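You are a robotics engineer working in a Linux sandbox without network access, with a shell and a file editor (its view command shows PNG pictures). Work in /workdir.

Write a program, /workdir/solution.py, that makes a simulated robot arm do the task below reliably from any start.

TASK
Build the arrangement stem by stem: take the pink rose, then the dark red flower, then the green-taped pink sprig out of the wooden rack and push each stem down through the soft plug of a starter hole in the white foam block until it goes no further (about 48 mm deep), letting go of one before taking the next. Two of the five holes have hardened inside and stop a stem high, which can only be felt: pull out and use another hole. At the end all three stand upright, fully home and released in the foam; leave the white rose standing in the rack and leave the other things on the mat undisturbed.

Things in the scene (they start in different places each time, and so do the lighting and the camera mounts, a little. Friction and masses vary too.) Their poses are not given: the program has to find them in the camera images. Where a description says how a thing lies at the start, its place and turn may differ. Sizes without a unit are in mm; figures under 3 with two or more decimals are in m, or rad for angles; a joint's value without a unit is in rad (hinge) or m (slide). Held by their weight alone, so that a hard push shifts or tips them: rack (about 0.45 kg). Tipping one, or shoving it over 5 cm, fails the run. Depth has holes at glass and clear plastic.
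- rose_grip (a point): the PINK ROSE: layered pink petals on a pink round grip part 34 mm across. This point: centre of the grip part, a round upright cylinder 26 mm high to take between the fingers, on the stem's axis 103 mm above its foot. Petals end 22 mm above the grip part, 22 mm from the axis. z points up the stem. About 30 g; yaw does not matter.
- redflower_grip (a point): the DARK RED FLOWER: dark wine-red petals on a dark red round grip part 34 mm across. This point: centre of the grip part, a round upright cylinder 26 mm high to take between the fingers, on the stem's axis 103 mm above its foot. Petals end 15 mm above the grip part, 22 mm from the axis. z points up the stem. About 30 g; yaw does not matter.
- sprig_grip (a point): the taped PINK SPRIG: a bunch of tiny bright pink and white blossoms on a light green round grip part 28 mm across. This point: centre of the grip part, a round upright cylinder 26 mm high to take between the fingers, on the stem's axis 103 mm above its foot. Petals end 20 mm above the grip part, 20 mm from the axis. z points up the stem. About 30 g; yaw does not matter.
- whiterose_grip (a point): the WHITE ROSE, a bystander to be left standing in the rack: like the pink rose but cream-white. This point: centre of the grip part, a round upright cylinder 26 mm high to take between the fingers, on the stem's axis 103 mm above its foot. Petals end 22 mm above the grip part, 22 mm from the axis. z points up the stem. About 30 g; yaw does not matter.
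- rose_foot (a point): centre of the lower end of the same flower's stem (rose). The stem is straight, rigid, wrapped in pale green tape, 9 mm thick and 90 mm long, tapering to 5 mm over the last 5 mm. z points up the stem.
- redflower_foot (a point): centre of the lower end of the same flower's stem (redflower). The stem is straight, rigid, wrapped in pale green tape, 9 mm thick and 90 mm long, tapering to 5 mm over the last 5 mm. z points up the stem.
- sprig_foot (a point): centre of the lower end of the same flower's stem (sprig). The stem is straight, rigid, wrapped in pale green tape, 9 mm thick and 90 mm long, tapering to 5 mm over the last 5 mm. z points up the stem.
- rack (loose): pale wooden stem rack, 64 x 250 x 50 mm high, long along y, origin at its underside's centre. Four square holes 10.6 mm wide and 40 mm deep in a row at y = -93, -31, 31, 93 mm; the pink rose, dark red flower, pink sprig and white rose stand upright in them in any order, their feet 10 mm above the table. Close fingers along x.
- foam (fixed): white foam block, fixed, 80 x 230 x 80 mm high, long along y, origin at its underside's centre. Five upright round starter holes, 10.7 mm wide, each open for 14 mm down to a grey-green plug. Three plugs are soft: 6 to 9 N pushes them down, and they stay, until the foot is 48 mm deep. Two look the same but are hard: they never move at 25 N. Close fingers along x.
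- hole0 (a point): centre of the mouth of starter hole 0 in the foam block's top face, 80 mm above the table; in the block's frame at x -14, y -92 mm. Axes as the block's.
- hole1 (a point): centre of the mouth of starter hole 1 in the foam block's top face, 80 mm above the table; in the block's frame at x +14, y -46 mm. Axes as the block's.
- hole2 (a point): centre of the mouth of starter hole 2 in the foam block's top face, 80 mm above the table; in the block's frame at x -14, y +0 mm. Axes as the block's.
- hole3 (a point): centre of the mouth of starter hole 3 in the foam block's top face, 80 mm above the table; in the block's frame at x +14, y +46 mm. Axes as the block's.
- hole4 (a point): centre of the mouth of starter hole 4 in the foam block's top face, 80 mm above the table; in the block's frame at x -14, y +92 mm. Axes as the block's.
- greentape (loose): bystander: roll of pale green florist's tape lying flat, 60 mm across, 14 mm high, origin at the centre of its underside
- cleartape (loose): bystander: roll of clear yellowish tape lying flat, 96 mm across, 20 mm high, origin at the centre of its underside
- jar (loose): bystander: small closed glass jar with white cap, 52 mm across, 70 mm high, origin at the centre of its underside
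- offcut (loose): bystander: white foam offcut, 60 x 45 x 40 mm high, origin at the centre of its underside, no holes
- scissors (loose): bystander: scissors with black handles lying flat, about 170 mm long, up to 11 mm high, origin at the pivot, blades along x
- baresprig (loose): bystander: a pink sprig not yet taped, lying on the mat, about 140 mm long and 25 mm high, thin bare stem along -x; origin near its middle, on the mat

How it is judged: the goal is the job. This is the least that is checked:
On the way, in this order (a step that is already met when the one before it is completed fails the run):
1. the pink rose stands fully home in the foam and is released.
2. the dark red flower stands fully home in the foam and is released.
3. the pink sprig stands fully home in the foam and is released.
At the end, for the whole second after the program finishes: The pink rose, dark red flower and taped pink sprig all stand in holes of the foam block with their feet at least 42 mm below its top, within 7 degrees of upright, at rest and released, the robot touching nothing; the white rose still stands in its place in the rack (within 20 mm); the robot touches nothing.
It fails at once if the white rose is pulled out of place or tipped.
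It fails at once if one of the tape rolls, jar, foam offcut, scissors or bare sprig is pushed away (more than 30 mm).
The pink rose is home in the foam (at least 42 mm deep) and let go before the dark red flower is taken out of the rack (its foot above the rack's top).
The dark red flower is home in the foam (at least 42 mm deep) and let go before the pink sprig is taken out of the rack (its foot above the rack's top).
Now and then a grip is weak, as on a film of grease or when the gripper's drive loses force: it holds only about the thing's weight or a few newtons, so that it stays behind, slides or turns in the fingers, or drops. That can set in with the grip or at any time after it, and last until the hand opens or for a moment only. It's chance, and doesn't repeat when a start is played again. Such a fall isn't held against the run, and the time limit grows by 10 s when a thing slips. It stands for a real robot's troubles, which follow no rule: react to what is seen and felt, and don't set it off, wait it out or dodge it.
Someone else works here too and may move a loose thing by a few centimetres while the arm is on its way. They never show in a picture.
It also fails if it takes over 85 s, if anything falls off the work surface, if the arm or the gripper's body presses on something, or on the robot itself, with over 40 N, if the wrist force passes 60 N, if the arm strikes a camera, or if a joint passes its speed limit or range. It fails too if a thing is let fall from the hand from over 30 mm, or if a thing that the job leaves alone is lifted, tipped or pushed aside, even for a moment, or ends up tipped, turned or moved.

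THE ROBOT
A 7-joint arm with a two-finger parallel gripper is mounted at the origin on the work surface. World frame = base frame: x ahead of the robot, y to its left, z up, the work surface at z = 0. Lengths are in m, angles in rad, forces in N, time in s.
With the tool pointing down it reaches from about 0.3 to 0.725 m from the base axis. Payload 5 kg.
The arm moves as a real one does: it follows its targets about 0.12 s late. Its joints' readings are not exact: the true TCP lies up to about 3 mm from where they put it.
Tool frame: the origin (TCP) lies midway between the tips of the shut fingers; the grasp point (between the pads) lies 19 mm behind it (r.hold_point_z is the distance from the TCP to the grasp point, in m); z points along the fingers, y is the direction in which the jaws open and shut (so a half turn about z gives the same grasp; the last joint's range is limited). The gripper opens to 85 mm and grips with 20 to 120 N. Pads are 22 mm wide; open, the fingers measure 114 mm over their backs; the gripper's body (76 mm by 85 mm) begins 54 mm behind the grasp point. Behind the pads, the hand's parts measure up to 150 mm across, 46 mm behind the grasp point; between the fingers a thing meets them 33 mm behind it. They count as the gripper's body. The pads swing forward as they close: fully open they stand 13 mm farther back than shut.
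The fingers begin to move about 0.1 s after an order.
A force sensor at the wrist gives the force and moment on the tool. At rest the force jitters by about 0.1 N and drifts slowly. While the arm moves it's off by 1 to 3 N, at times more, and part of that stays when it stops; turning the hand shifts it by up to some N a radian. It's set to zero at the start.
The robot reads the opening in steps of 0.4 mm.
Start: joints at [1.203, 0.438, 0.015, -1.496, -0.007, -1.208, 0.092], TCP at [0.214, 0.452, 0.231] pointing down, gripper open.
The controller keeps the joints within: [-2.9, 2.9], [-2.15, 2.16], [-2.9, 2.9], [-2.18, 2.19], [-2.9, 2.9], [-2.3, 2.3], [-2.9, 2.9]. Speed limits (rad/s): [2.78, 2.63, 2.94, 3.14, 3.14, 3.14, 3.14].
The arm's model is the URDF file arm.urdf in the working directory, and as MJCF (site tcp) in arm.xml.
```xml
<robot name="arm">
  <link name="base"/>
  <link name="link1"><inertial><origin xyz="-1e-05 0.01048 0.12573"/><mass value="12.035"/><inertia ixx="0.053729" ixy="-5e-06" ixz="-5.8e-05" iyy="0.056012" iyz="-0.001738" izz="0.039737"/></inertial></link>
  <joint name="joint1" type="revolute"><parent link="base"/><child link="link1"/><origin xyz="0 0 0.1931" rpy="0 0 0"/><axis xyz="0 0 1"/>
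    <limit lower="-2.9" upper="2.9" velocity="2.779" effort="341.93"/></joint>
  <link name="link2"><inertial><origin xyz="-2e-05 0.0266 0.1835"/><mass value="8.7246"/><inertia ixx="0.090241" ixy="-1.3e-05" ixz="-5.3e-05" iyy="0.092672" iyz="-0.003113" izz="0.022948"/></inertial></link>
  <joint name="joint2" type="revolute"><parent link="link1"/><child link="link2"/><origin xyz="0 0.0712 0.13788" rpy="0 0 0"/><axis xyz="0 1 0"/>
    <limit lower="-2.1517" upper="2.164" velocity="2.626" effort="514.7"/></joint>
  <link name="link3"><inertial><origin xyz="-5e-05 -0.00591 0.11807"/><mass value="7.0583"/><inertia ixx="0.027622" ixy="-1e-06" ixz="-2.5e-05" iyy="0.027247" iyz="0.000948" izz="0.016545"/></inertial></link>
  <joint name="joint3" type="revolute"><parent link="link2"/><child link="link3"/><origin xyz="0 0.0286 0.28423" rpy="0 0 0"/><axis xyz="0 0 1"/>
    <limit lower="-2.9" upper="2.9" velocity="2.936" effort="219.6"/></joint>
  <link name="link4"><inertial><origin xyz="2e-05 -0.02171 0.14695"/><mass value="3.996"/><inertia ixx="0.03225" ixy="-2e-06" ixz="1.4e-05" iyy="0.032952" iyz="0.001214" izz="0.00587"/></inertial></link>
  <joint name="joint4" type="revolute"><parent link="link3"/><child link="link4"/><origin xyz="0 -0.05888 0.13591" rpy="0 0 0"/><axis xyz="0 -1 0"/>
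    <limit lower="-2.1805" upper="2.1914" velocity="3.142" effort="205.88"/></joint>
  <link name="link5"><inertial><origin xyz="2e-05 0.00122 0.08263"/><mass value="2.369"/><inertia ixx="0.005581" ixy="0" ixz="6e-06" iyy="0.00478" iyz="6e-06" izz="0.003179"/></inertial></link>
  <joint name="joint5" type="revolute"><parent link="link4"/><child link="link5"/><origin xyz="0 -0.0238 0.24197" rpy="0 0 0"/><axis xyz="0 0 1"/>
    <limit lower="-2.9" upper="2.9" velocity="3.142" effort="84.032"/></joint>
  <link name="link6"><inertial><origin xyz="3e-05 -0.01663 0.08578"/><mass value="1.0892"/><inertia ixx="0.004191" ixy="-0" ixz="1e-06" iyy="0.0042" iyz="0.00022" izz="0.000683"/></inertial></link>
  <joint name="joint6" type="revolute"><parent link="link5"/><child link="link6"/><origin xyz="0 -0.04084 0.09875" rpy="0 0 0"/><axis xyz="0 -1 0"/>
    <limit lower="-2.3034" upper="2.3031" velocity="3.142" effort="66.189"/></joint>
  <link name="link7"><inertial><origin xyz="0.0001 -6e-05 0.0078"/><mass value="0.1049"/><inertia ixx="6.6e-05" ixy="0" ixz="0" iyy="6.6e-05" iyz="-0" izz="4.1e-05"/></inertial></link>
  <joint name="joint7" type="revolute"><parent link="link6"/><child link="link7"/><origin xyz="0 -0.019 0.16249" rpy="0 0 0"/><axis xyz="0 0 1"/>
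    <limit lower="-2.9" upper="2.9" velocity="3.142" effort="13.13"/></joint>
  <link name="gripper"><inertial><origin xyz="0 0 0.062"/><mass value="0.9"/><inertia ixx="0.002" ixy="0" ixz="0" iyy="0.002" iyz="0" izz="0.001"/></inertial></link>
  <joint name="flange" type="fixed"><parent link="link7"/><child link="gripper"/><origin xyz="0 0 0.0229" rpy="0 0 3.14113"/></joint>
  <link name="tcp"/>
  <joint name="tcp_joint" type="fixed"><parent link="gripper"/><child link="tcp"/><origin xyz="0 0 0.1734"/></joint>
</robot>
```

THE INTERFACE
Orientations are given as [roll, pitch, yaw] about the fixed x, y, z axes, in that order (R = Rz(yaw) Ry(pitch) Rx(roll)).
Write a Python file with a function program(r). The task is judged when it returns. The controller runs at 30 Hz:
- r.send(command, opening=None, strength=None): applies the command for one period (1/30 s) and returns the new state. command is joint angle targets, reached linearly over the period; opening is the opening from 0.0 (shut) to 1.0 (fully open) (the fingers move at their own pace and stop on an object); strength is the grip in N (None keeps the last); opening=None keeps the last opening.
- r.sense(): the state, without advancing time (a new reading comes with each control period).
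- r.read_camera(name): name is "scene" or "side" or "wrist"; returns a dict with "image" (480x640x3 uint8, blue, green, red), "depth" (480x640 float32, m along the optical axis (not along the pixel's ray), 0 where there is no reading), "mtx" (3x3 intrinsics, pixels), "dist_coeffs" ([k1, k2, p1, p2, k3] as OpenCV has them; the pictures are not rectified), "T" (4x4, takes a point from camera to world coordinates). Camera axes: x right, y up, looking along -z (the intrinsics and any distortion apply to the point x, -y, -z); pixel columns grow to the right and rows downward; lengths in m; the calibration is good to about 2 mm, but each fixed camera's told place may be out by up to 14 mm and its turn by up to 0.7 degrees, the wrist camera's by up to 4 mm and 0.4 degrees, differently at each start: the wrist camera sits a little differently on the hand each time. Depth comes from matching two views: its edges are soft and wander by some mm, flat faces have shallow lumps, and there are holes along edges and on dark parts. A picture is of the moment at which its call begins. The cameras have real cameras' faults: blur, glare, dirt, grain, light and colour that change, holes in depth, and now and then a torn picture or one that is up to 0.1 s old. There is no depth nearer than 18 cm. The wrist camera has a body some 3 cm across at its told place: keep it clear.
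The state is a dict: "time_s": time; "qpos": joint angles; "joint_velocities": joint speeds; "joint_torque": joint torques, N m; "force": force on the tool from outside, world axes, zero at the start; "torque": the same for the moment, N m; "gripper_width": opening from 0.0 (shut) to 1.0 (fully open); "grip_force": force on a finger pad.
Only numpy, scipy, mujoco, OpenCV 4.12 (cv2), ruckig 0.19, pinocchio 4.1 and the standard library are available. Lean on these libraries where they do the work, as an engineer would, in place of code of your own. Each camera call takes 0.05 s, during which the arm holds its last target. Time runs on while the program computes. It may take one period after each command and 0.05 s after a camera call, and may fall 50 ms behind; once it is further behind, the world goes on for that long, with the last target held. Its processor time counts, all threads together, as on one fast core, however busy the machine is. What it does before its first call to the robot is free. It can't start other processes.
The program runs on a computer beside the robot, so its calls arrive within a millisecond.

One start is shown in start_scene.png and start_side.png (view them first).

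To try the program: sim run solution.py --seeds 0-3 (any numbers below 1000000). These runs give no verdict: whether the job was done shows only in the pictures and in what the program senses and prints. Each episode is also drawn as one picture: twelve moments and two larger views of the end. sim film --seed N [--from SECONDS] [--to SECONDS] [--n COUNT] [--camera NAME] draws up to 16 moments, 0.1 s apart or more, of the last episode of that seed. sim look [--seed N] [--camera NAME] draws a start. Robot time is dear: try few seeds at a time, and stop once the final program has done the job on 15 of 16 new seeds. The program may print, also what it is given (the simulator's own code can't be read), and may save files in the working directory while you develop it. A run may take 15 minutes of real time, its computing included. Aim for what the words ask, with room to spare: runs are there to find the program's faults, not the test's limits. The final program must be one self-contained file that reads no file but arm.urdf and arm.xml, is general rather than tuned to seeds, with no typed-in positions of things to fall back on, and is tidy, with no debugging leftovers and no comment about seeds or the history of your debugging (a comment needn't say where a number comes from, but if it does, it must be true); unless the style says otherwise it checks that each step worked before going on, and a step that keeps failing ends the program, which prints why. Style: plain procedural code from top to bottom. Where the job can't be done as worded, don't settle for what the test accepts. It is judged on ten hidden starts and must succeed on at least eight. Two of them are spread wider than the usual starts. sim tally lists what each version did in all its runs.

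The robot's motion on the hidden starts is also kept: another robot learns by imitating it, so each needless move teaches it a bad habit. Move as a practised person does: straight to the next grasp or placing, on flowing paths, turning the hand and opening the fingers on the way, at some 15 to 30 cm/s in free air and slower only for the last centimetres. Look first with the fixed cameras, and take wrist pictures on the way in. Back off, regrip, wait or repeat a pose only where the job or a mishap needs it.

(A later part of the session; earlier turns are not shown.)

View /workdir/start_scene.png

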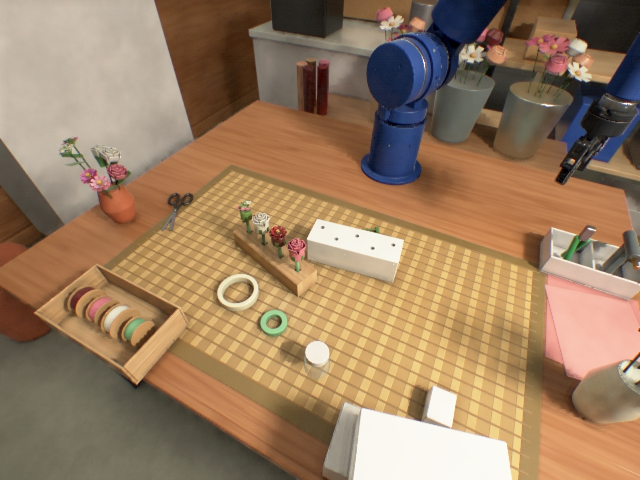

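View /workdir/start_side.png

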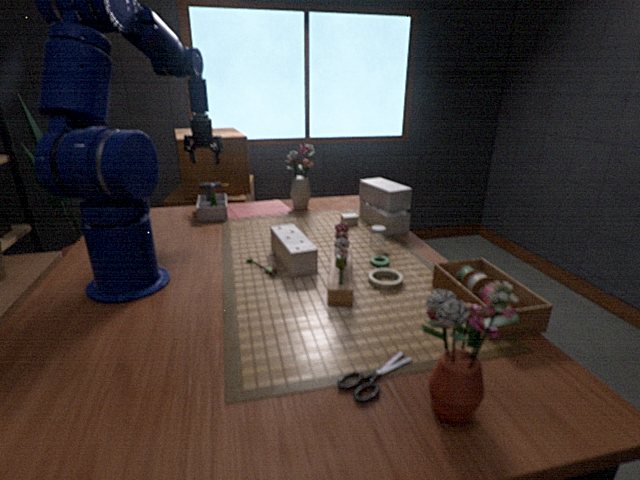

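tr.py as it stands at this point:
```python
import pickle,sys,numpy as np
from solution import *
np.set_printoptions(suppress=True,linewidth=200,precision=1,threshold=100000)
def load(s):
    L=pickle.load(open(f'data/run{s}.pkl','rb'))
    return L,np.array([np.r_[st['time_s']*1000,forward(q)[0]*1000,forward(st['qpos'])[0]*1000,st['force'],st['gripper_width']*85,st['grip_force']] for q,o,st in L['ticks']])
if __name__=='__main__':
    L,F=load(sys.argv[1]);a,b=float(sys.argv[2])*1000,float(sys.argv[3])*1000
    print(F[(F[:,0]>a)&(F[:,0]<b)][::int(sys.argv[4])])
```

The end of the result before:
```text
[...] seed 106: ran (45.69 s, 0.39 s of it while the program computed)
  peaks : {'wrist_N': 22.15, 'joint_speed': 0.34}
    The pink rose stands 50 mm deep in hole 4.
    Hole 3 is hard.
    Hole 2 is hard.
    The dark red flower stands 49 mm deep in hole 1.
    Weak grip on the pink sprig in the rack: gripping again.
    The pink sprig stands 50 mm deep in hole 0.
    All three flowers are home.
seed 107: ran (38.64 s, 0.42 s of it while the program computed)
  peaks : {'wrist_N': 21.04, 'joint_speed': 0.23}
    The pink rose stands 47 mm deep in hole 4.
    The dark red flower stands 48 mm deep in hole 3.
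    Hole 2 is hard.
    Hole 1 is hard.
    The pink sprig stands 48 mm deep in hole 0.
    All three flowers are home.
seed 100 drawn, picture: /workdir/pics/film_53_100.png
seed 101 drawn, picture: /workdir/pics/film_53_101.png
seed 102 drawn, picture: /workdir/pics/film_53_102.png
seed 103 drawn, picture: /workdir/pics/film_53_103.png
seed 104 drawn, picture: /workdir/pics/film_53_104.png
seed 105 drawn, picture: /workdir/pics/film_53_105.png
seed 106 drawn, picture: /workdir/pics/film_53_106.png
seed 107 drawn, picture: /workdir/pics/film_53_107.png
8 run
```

```bash
cd /workdir; sim run solution.py --seeds 108-115 | tee final2.txt | grep -v -e printed: -e drawn | sed 's/(forces smoothed.*limit)//'; sim tally | tail -30; python - <<'E'
import cv2,glob,numpy as np
for n,R in(('a',range(100,108)),('b',range(108,116))):
    T=[]
    for s in R:
        im=cv2.imread(glob.glob(f'pics/film_*_{s}.png')[0])
        z=lambda x:cv2.resize(x[50:200,60:260],(300,225),interpolation=cv2.INTER_CUBIC)
        t=np.hstack([np.vstack([z(im[:225,:300]),z(im[450:675,900:])]),im[675:1125,200:500],cv2.resize(im[790:1015,810:1000],(380,450),interpolation=cv2.INTER_CUBIC)])
        T.append(cv2.putText(t,str(s),(5,25),0,.9,(0,255,0),2))
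    cv2.imwrite(f'pics/{n}.png',np.vstack([np.hstack(T[i:i+2]) for i in(0,2,4,6)]))
E
```

View /workdir/pics/a.png

View /workdir/pics/b.png

```text
seed 108: ran (39.34 s, 0.44 s of it while the program computed)
  peaks : {'wrist_N': 24.59, 'joint_speed': 0.25}
    The pink rose stands 49 mm deep in hole 4.
    The dark red flower stands 49 mm deep in hole 3.
    Hole 2 is hard.
    Hole 1 is hard.
    The pink sprig stands 49 mm deep in hole 0.
    All three flowers are home.
seed 109: ran (38.7 s, 0.42 s of it while the program computed)
  peaks : {'wrist_N': 24.25, 'joint_speed': 0.4}
    Hole 4 is hard.
    Hole 3 is hard.
    The pink rose stands 49 mm deep in hole 2.
    The dark red flower stands 48 mm deep in hole 1.
    The pink sprig stands 48 mm deep in hole 0.
    All three flowers are home.
seed 110: ran (39.68 s, 0.42 s of it while the program computed)
  peaks : {'wrist_N': 25.71, 'joint_speed': 0.28}
    Hole 4 is hard.
    Hole 3 is hard.
    The pink rose stands 49 mm deep in hole 2.
    The dark red flower stands 49 mm deep in hole 1.
    The pink sprig stands 49 mm deep in hole 0.
    All three flowers are home.
seed 111: ran (38.59 s, 0.44 s of it while the program computed)
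  peaks : {'wrist_N': 21.55, 'joint_speed': 0.29}
    Hole 4 is hard.
    The pink rose stands 49 mm deep in hole 3.
    The dark red flower stands 49 mm deep in hole 2.
    Hole 1 is hard.
    The pink sprig stands 48 mm deep in hole 0.
    All three flowers are home.
seed 112: ran (37.62 s, 0.37 s of it while the program computed)
  peaks : {'wrist_N': 23.39, 'joint_speed': 0.3}
    Hole 4 is hard.
    Hole 3 is hard.
    The pink rose stands 49 mm deep in hole 2.
    The dark red flower stands 48 mm deep in hole 1.
    The pink sprig stands 49 mm deep in hole 0.
    All three flowers are home.
seed 113: ran (40.35 s, 0.43 s of it while the program computed)
  peaks : {'wrist_N': 21.3, 'joint_speed': 0.3}
    Hole 4 is hard.
    Hole 3 is hard.
    The pink rose stands 48 mm deep in hole 2.
    Weak grip on the dark red flower in the rack: gripping again.
    The dark red flower stands 48 mm deep in hole 1.
    The pink sprig stands 49 mm deep in hole 0.
    All three flowers are home.
seed 114: ran (38.41 s, 0.42 s of it while the program computed)
  peaks : {'wrist_N': 23.27, 'joint_speed': 0.28}
    The pink rose stands 47 mm deep in hole 4.
    Hole 3 is hard.
    The dark red flower stands 48 mm deep in hole 2.
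    Hole 1 is hard.
    The pink sprig stands 48 mm deep in hole 0.
    All three flowers are home.
seed 115: ran (33.06 s, 0.44 s of it while the program computed)
  peaks : {'wrist_N': 20.65, 'joint_speed': 0.34}
    Hole 4 is hard.
    The pink rose stands 48 mm deep in hole 3.
    The dark red flower stands 48 mm deep in hole 2.
    The pink sprig stands 49 mm deep in hole 1.
    All three flowers are home.
8 run
version 1, grab.py: 8 runs, on seeds 0-7; peak wrist force 0 N, highest fall 0 mm, largest shift of a thing to be left alone 0 mm
version 2, probe.py: 3 runs, on seeds 0-2; peak wrist force 13 N, highest fall 0 mm, largest shift of a thing to be left alone 4 mm
version 3, logged.py: 3 runs, on seeds 3-5; peak wrist force 44 N, highest fall 0 mm, largest shift of a thing to be left alone 9 mm
version 4, logged.py: 6 runs, on seeds 6-11; peak wrist force 36 N, highest fall 0 mm, largest shift of a thing to be left alone 8 mm
version 5, logged.py: 3 runs, on seeds 12-14; peak wrist force 35 N, highest fall 136 mm, largest shift of a thing to be left alone 4 mm
version 6, logged.py: 3 runs, on seeds 15-17; peak wrist force 62 N, highest fall 2 mm, largest shift of a thing to be left alone 14 mm
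version 7, logged.py: 1 runs, on seeds 15; peak wrist force 5 N, highest fall 0 mm, largest shift of a thing to be left alone 4 mm
version 8, logged.py: 6 runs, on seeds 18-23; peak wrist force 27 N, highest fall 2 mm, largest shift of a thing to be left alone 14 mm
version 9, logged.py: 4 runs, on seeds 24-27; peak wrist force 23 N, highest fall 1 mm, largest shift of a thing to be left alone 12 mm
version 10, logged.py: 4 runs, on seeds 28-31; peak wrist force 25 N, highest fall 101 mm, largest shift of a thing to be left alone 11 mm
version 11, logged.py: 4 runs, on seeds 29-32; peak wrist force 26 N, highest fall 125 mm, largest shift of a thing to be left alone 13 mm
version 12, solution.py as it stands: 16 runs, on seeds 100-115; peak wrist force 32 N, highest fall 1 mm, largest shift of a thing to be left alone 19 mm
```

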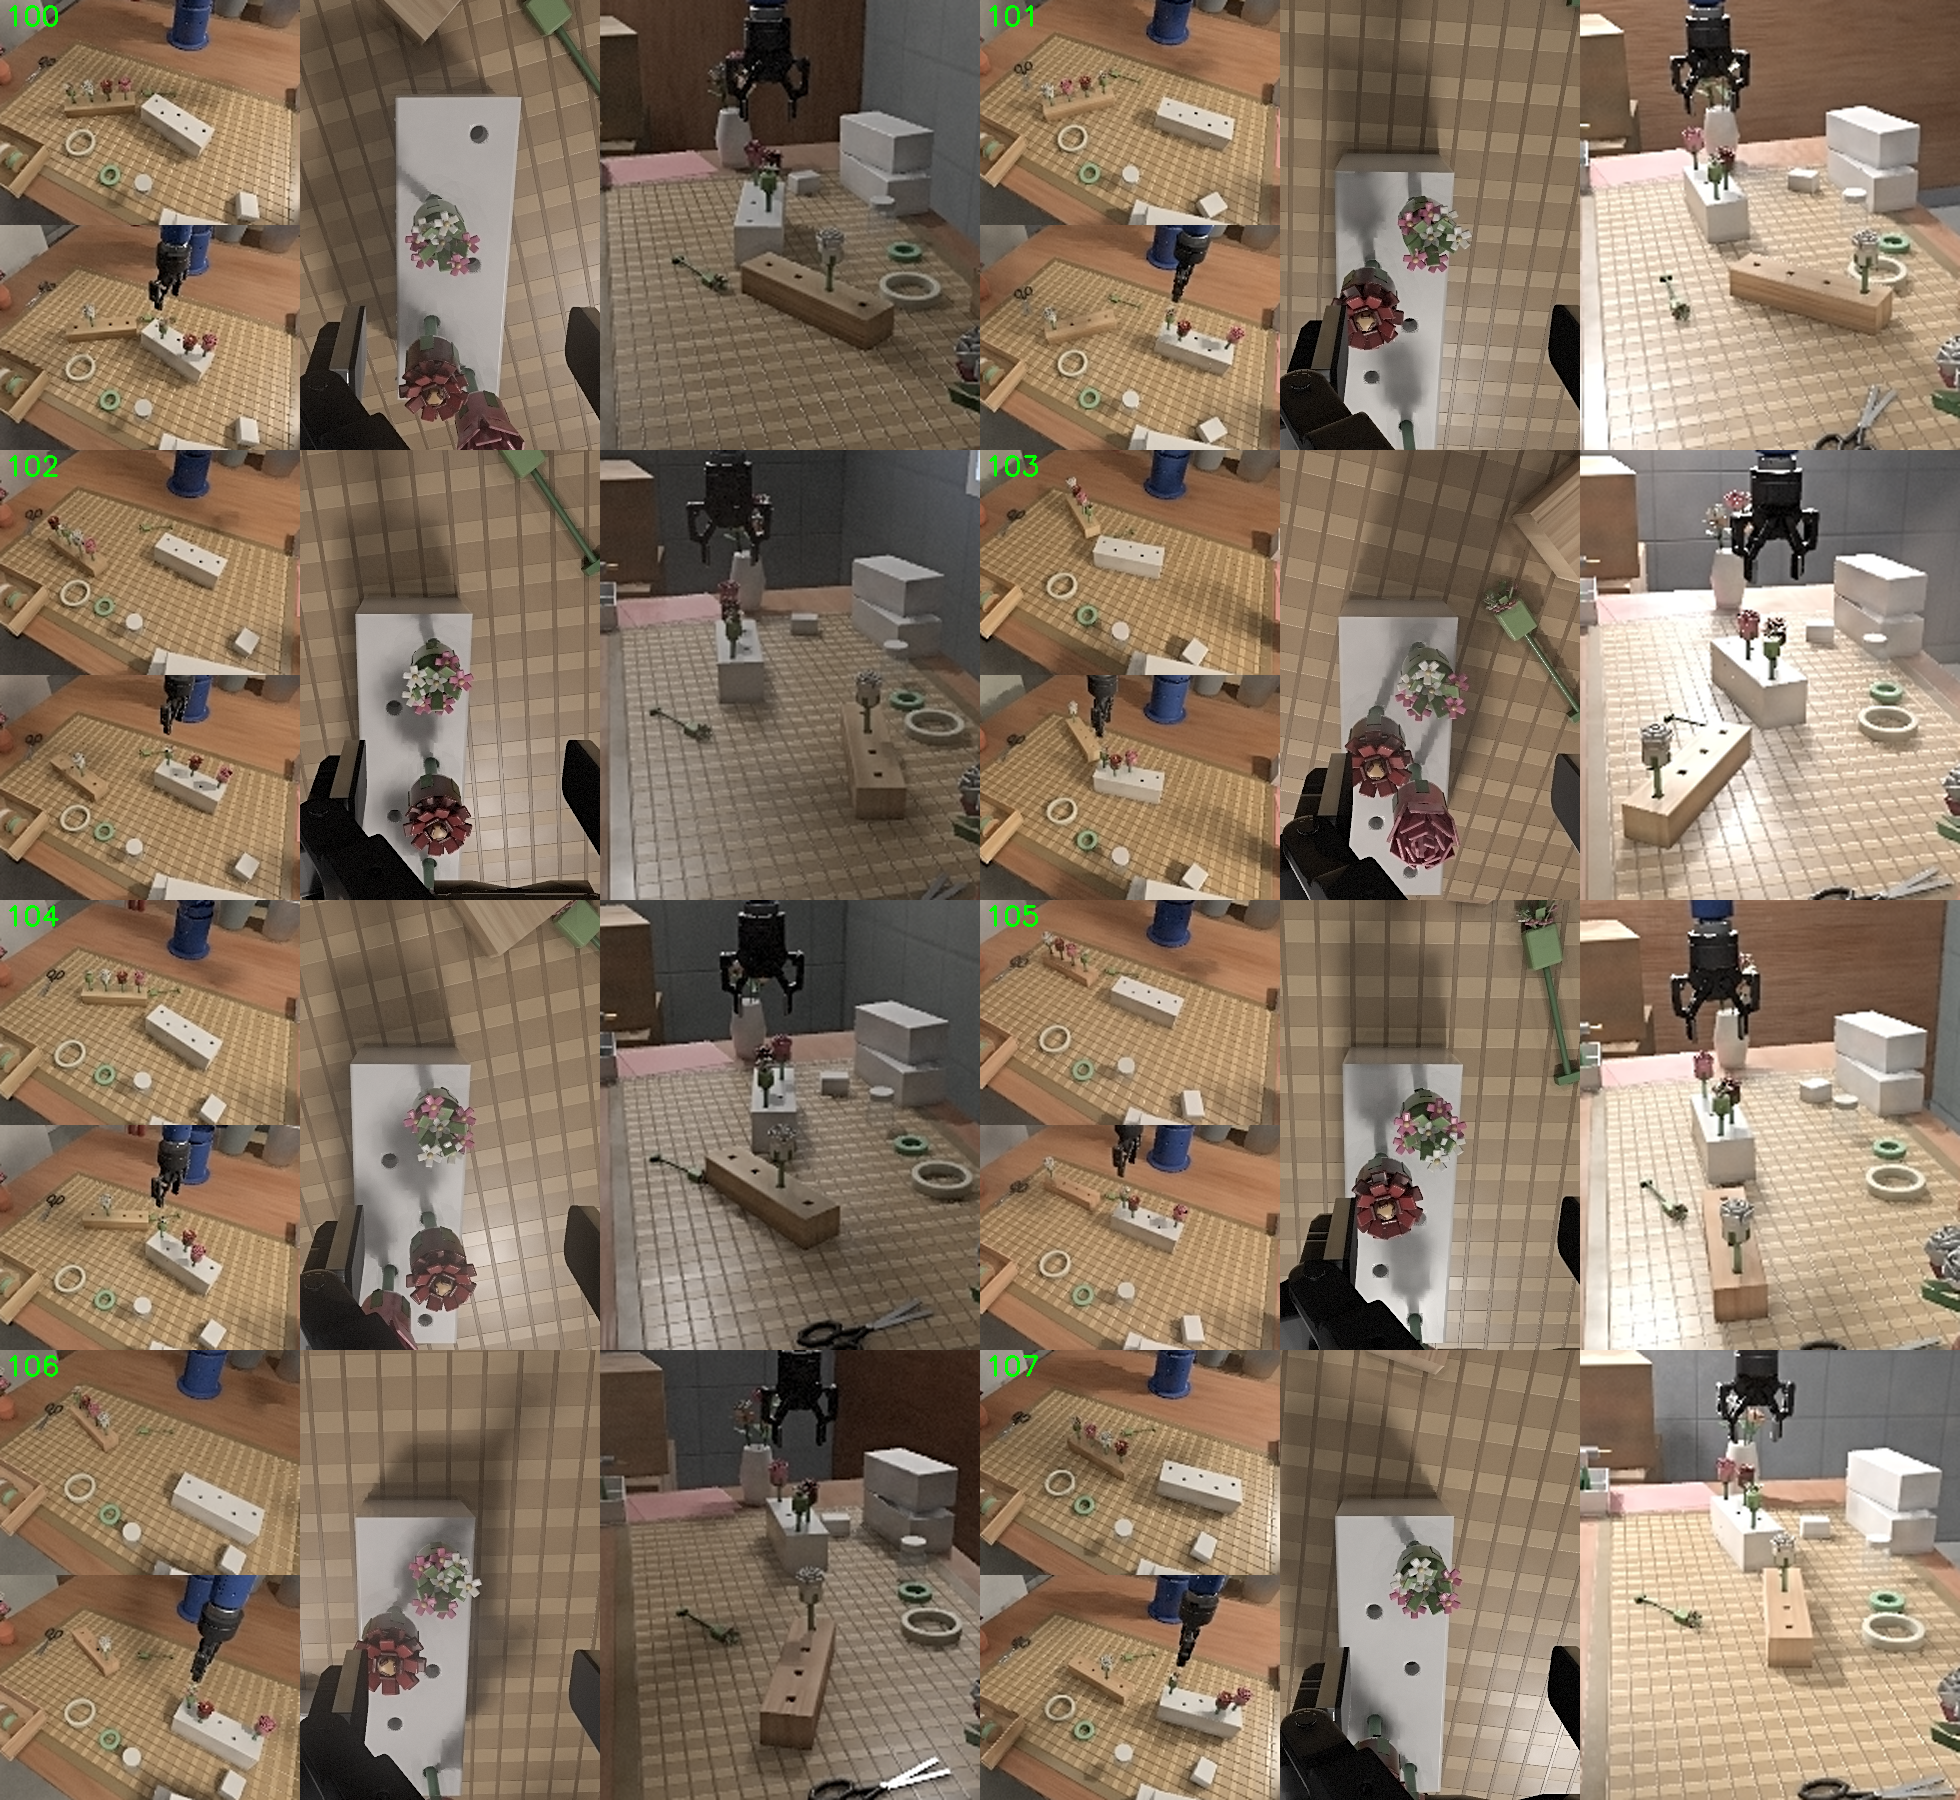

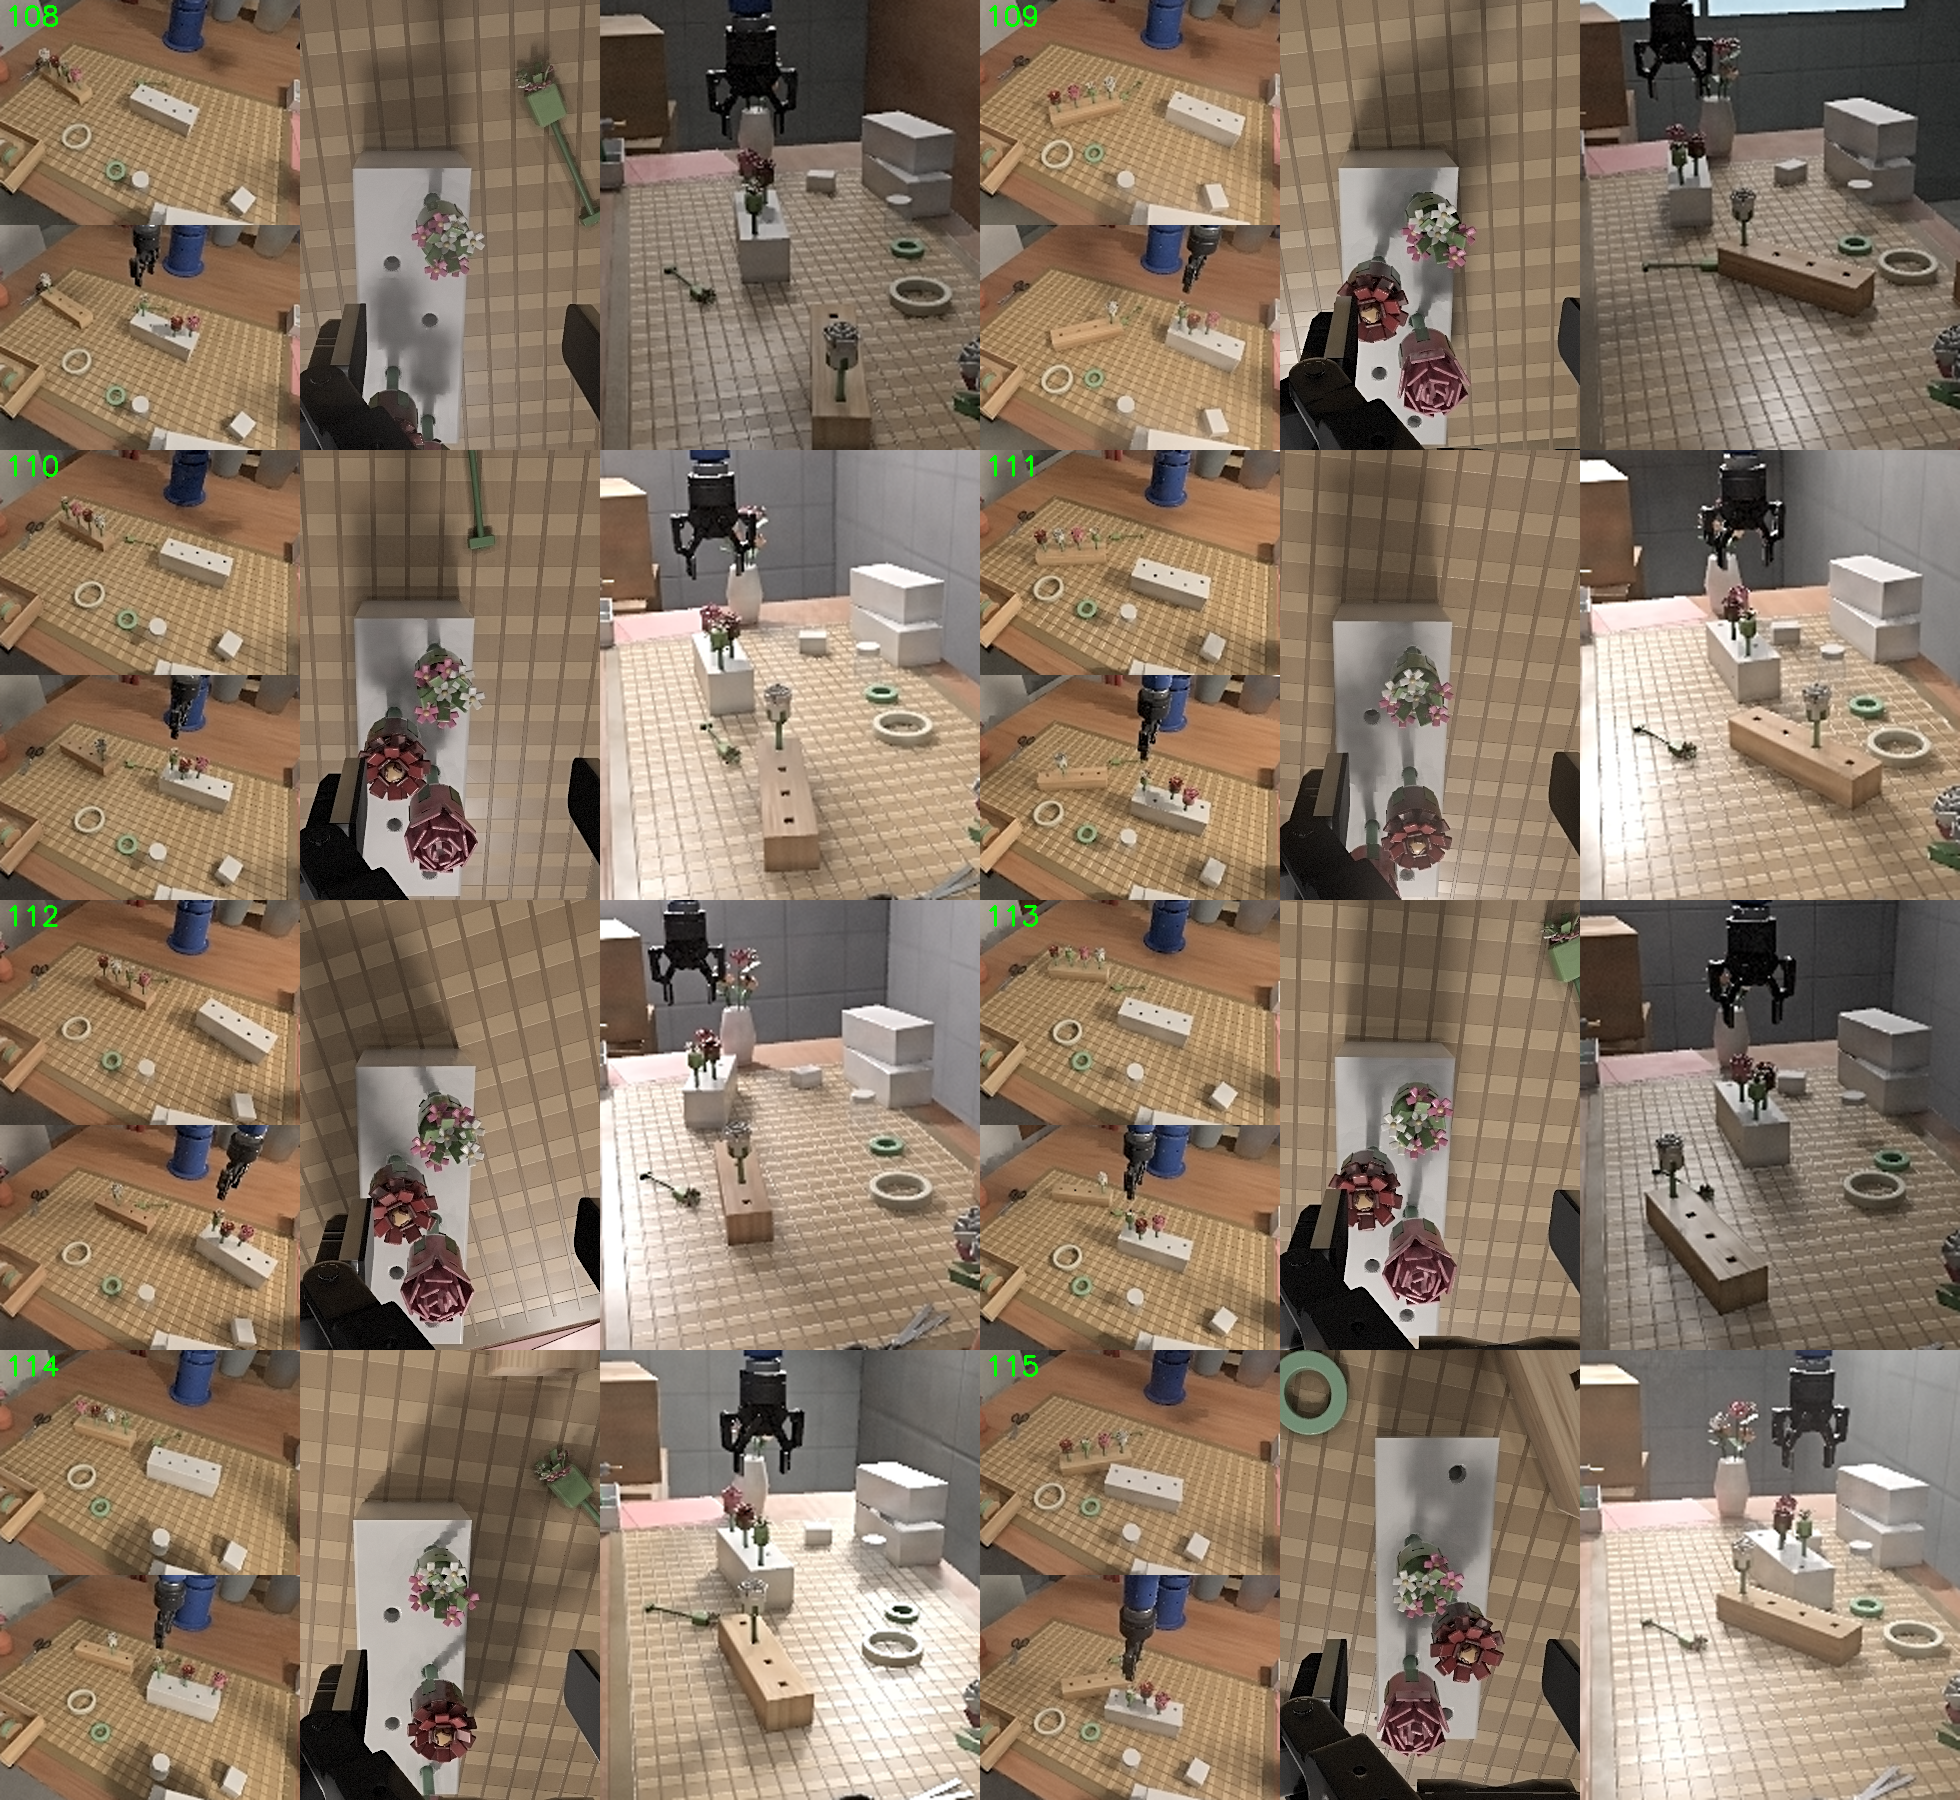

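```bash
cd /workdir; cat > t12.py <<'E'
from tr import *
np.set_printoptions(precision=1)
def lifts(s):
    L,F=load(s);t=F[:,0]/1000;qc=np.array([x[0] for x in L['ticks']]);q=np.array([x[2]['qpos'] for x in L['ticks']])
    for i in range(1,len(F)-25):
        if F[i,11]>54 and F[i-1,11]<54 and 90<F[i,6]<110 and F[i+14,11]>50:
            e=np.array([np.interp(t-.125,t,qc[:,j]) for j in range(7)]).T-q
            j=i+np.argmax(F[i:,6]>142);yield F[i-3:j],e[i-3:j]*1000,(q[i-3:j]-q[i])*1000
if __name__=='__main__':
  for s in sys.argv[2:]:
    o=[]
    for k,(F,e,q) in enumerate(lifts(s)):
        d=F[:,4:7]-F[3,4:7];f=F[:,7:10]-F[0,7:10]
        o.append('r%.0f dev %.1f fz %.1f t %.2f'%(np.hypot(*F[0,4:6]),np.linalg.norm(d[3:,:2],axis=1).max(),np.convolve(f[:,2],np.ones(3)/3).min(),(F[-1,0]-F[3,0])/1000))
        if s==sys.argv[1] and k!=1:print(np.c_[d,f[:,2],e[:,[0,1,3,5]],q[:,[1,3,5]]])
    print(s,' | '.join(o))
E
python t12.py 24 24 25 26 27 20 22 6 7 8; sim film --seed 24 --from 5.0 --to 6.1 --n 12 --camera wrist
```

```text
[[  0.    0.5  -0.1   0.    0.   -1.9   0.2   0.3   0.1  -0.1  -0.3]
 [ -0.    0.3  -0.1   0.5  -0.   -1.9   0.2   0.2   0.1  -0.1  -0.2]
 [ -0.1   0.1  -0.1   0.9   0.   -1.9   0.2   0.1   0.1  -0.1  -0.1]
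 [  0.    0.    0.    8.8  -0.   -1.8   0.1   0.    0.    0.    0. ]
 [ -0.   -0.   -0.    7.6   0.   -1.9   0.1  -0.    0.   -0.    0. ]
 [ -0.   -0.   -0.    7.9   0.   -1.9   0.1  -0.    0.   -0.    0. ]
 [ -0.   -0.   -0.    7.9   0.   -1.9   0.1  -0.    0.   -0.    0. ]
 [ -0.   -0.   -0.    7.9   0.   -1.9   0.1  -0.    0.   -0.   -0. ]
 [ -0.   -0.   -0.    7.8   0.   -2.2   0.2  -0.4   0.   -0.    0. ]
 [  0.    0.    0.1   0.9   0.   -2.8   0.9  -2.   -0.3  -0.1   0. ]
 [ -0.    0.    0.8  -0.7   0.   -3.8   2.2  -4.6  -1.6  -0.1  -1. ]
 [ -1.5   0.3   2.2  -0.6   0.   -4.9   4.   -4.2  -4.4   0.4  -7.6]
 [ -3.2   0.6   5.   -1.8   0.   -5.9   5.3  -2.   -9.    2.5 -18.8]
 [ -3.9   0.8   9.   -1.8   0.   -6.4   5.6  -0.5 -15.3   6.4 -31.3]
 [ -3.5   0.8  14.   -0.8   0.   -6.1   5.3  -1.  -22.9  11.6 -43.1]
 [ -2.6   0.7  19.5  -0.3   0.   -5.3   4.7  -1.9 -31.2  17.4 -54.8]
 [ -2.    0.6  25.2  -0.5   0.   -4.1   4.1  -2.  -39.8  23.4 -67.5]
 [ -1.6   0.7  31.   -1.1   0.   -2.9   3.6  -1.5 -48.3  29.4 -80.8]
 [ -1.4   0.7  36.8  -1.4   0.   -1.7   3.2  -0.6 -56.8  35.8 -95. ]]
[[  0.1   0.4  -0.1   0.   -0.3  -2.3  -0.2   0.2   0.1  -0.1  -0.1]
 [  0.    0.3  -0.1   0.1  -0.1  -2.3  -0.2   0.1   0.1  -0.1  -0. ]
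 [ -0.    0.1  -0.1   0.3   0.2  -2.3  -0.2   0.1   0.1  -0.1   0. ]
 [  0.    0.    0.    5.8   0.3  -2.2  -0.3   0.1   0.    0.    0. ]
 [ -0.   -0.   -0.    6.9   0.4  -2.2  -0.3   0.1   0.   -0.    0. ]
 [ -0.   -0.1  -0.    7.1   0.5  -2.2  -0.3   0.1   0.   -0.    0. ]
 [ -0.1  -0.1  -0.    7.    0.5  -2.2  -0.3   0.    0.   -0.1   0. ]
 [ -0.1  -0.1  -0.    6.9   0.5  -2.3  -0.3   0.    0.   -0.    0. ]
 [ -0.1  -0.1  -0.    6.8   0.5  -2.5  -0.1  -0.4   0.   -0.1   0. ]
 [ -0.   -0.1   0.1   0.4   0.5  -3.1   0.5  -1.8  -0.3  -0.1   0. ]
 [  0.1  -0.1   0.8  -0.4   0.5  -3.9   1.8  -4.5  -1.6  -0.1  -0.7]
 [ -1.3   0.5   2.2  -0.8   0.5  -4.9   3.7  -4.1  -4.2   0.2  -7. ]
 [ -3.    1.3   4.9  -2.3   0.5  -5.7   5.4  -1.9  -8.5   1.9 -17.6]
 [ -3.8   1.7   9.   -0.7   0.5  -6.    6.   -0.5 -14.4   5.6 -29.5]
 [ -3.5   1.6  14.1  -0.6   0.5  -5.6   5.6  -0.5 -21.6  10.8 -41.1]
 [ -2.5   1.2  19.9  -0.3   0.5  -4.5   4.7  -1.3 -29.5  16.9 -52.3]
 [ -1.6   0.9  25.8  -0.8   0.5  -3.2   3.8  -1.6 -37.6  23.1 -64.1]
 [ -1.1   0.7  31.7  -0.5   0.5  -1.8   3.1  -1.4 -45.6  29.3 -76.6]
 [ -0.8   0.7  37.6  -0.9   0.5  -0.6   2.4  -0.3 -53.6  35.8 -90.2]]
24 r482 dev 4.0 fz -1.5 t 0.50 | r497 dev 4.1 fz -1.6 t 0.50 | r519 dev 4.2 fz -1.3 t 0.50
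25 r638 dev 4.6 fz -2.2 t 0.50 | r618 dev 5.2 fz -2.3 t 0.53 | r597 dev 4.6 fz -1.8 t 0.50
26 r566 dev 5.8 fz -0.6 t 0.53 | r525 dev 4.0 fz -1.0 t 0.50 | r539 dev 3.9 fz -1.6 t 0.50
27 r631 dev 3.9 fz -2.1 t 0.50 | r595 dev 3.7 fz -2.1 t 0.50 | r563 dev 3.7 fz -1.9 t 0.50
20 r718 dev 3.7 fz -1.8 t 0.53 | r687 dev 3.5 fz -1.9 t 0.53 | r657 dev 4.0 fz -2.0 t 0.50
22 r647 dev 4.9 fz -2.0 t 0.50 | r527 dev 3.9 fz -1.6 t 0.50 | r600 dev 3.6 fz -2.2 t 0.50
6 r613 dev 3.2 fz -2.0 t 0.50 | r526 dev 2.3 fz -1.6 t 0.50 | r656 dev 2.5 fz -2.0 t 0.50
7 r579 dev 2.1 fz -2.1 t 0.50 | r617 dev 2.1 fz -0.6 t 0.50 | r703 dev 2.7 fz -0.6 t 0.50
8 r572 dev 3.7 fz -1.8 t 0.50 | r555 dev 2.0 fz -2.1 t 0.50 | r553 dev 2.0 fz -1.8 t 0.50
picture: /workdir/pics/part_2_24.png
```

View /workdir/pics/part_2_24.png

```bash
cd /workdir; cat > t13.py <<'E'
from tr import *
for s in sys.argv[1:]:
    L,F=load(s);P={};H={}
    for n,_,_,a,o in L['calls']:
        if n=='see_rack' and o is not None:P[a[2]]=o
    print(s,'rack across, yaw change:',[np.r_[to_local(P[0],P[k][:2])[0]*1000,np.degrees(P[k][2]-P[0][2])] for k in P if k])
E
python t13.py 6 7 8 9 18 19 20 21 22 23 24 25 26 27
```

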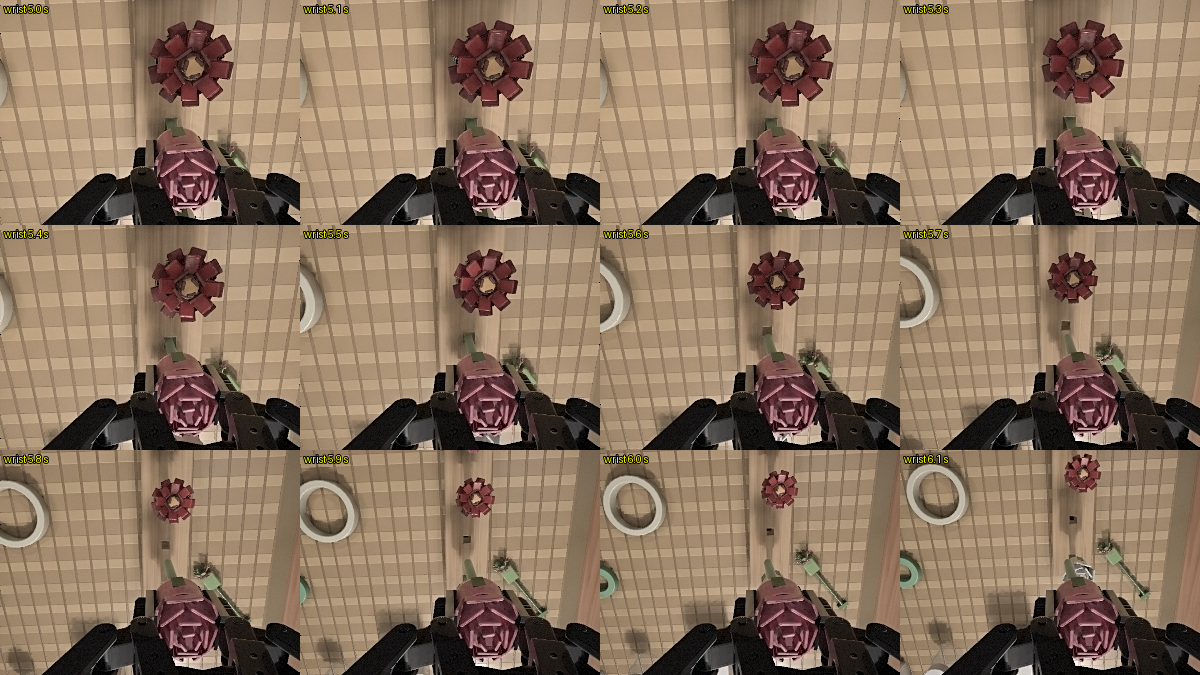

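```text
6 rack across, yaw change: [array([-0.1,  0. ]), array([-2.3,  0. ])]
7 rack across, yaw change: [array([0.2, 1. ]), array([-2.6,  1. ])]
8 rack across, yaw change: [array([ 0.2, -1. ]), array([-0.1, -1. ])]
9 rack across, yaw change: [array([-1.3,  0. ]), array([-3.4,  0. ])]
18 rack across, yaw change: [array([-3.2,  0. ]), array([-4.,  0.])]
19 rack across, yaw change: [array([-0.5,  1. ]), array([-7.4,  3. ])]
20 rack across, yaw change: [array([-1.3,  0. ]), array([-2.2,  1. ])]
21 rack across, yaw change: [array([-1.3, -1. ]), array([-2.1,  0. ])]
22 rack across, yaw change: [array([ 1.1, -1. ]), array([-1.,  0.])]
23 rack across, yaw change: [array([-1.8,  1. ]), array([-4.3,  1. ])]
24 rack across, yaw change: [array([-3.2,  0. ]), array([-6.1,  0. ])]
25 rack across, yaw change: [array([ 0.6, -1. ]), array([-4.3, -3. ])]
26 rack across, yaw change: [array([-3.2, -2. ]), array([-4.8, -1. ])]
27 rack across, yaw change: [array([ 0.7, -1. ]), array([-0.5, -1. ])]
```

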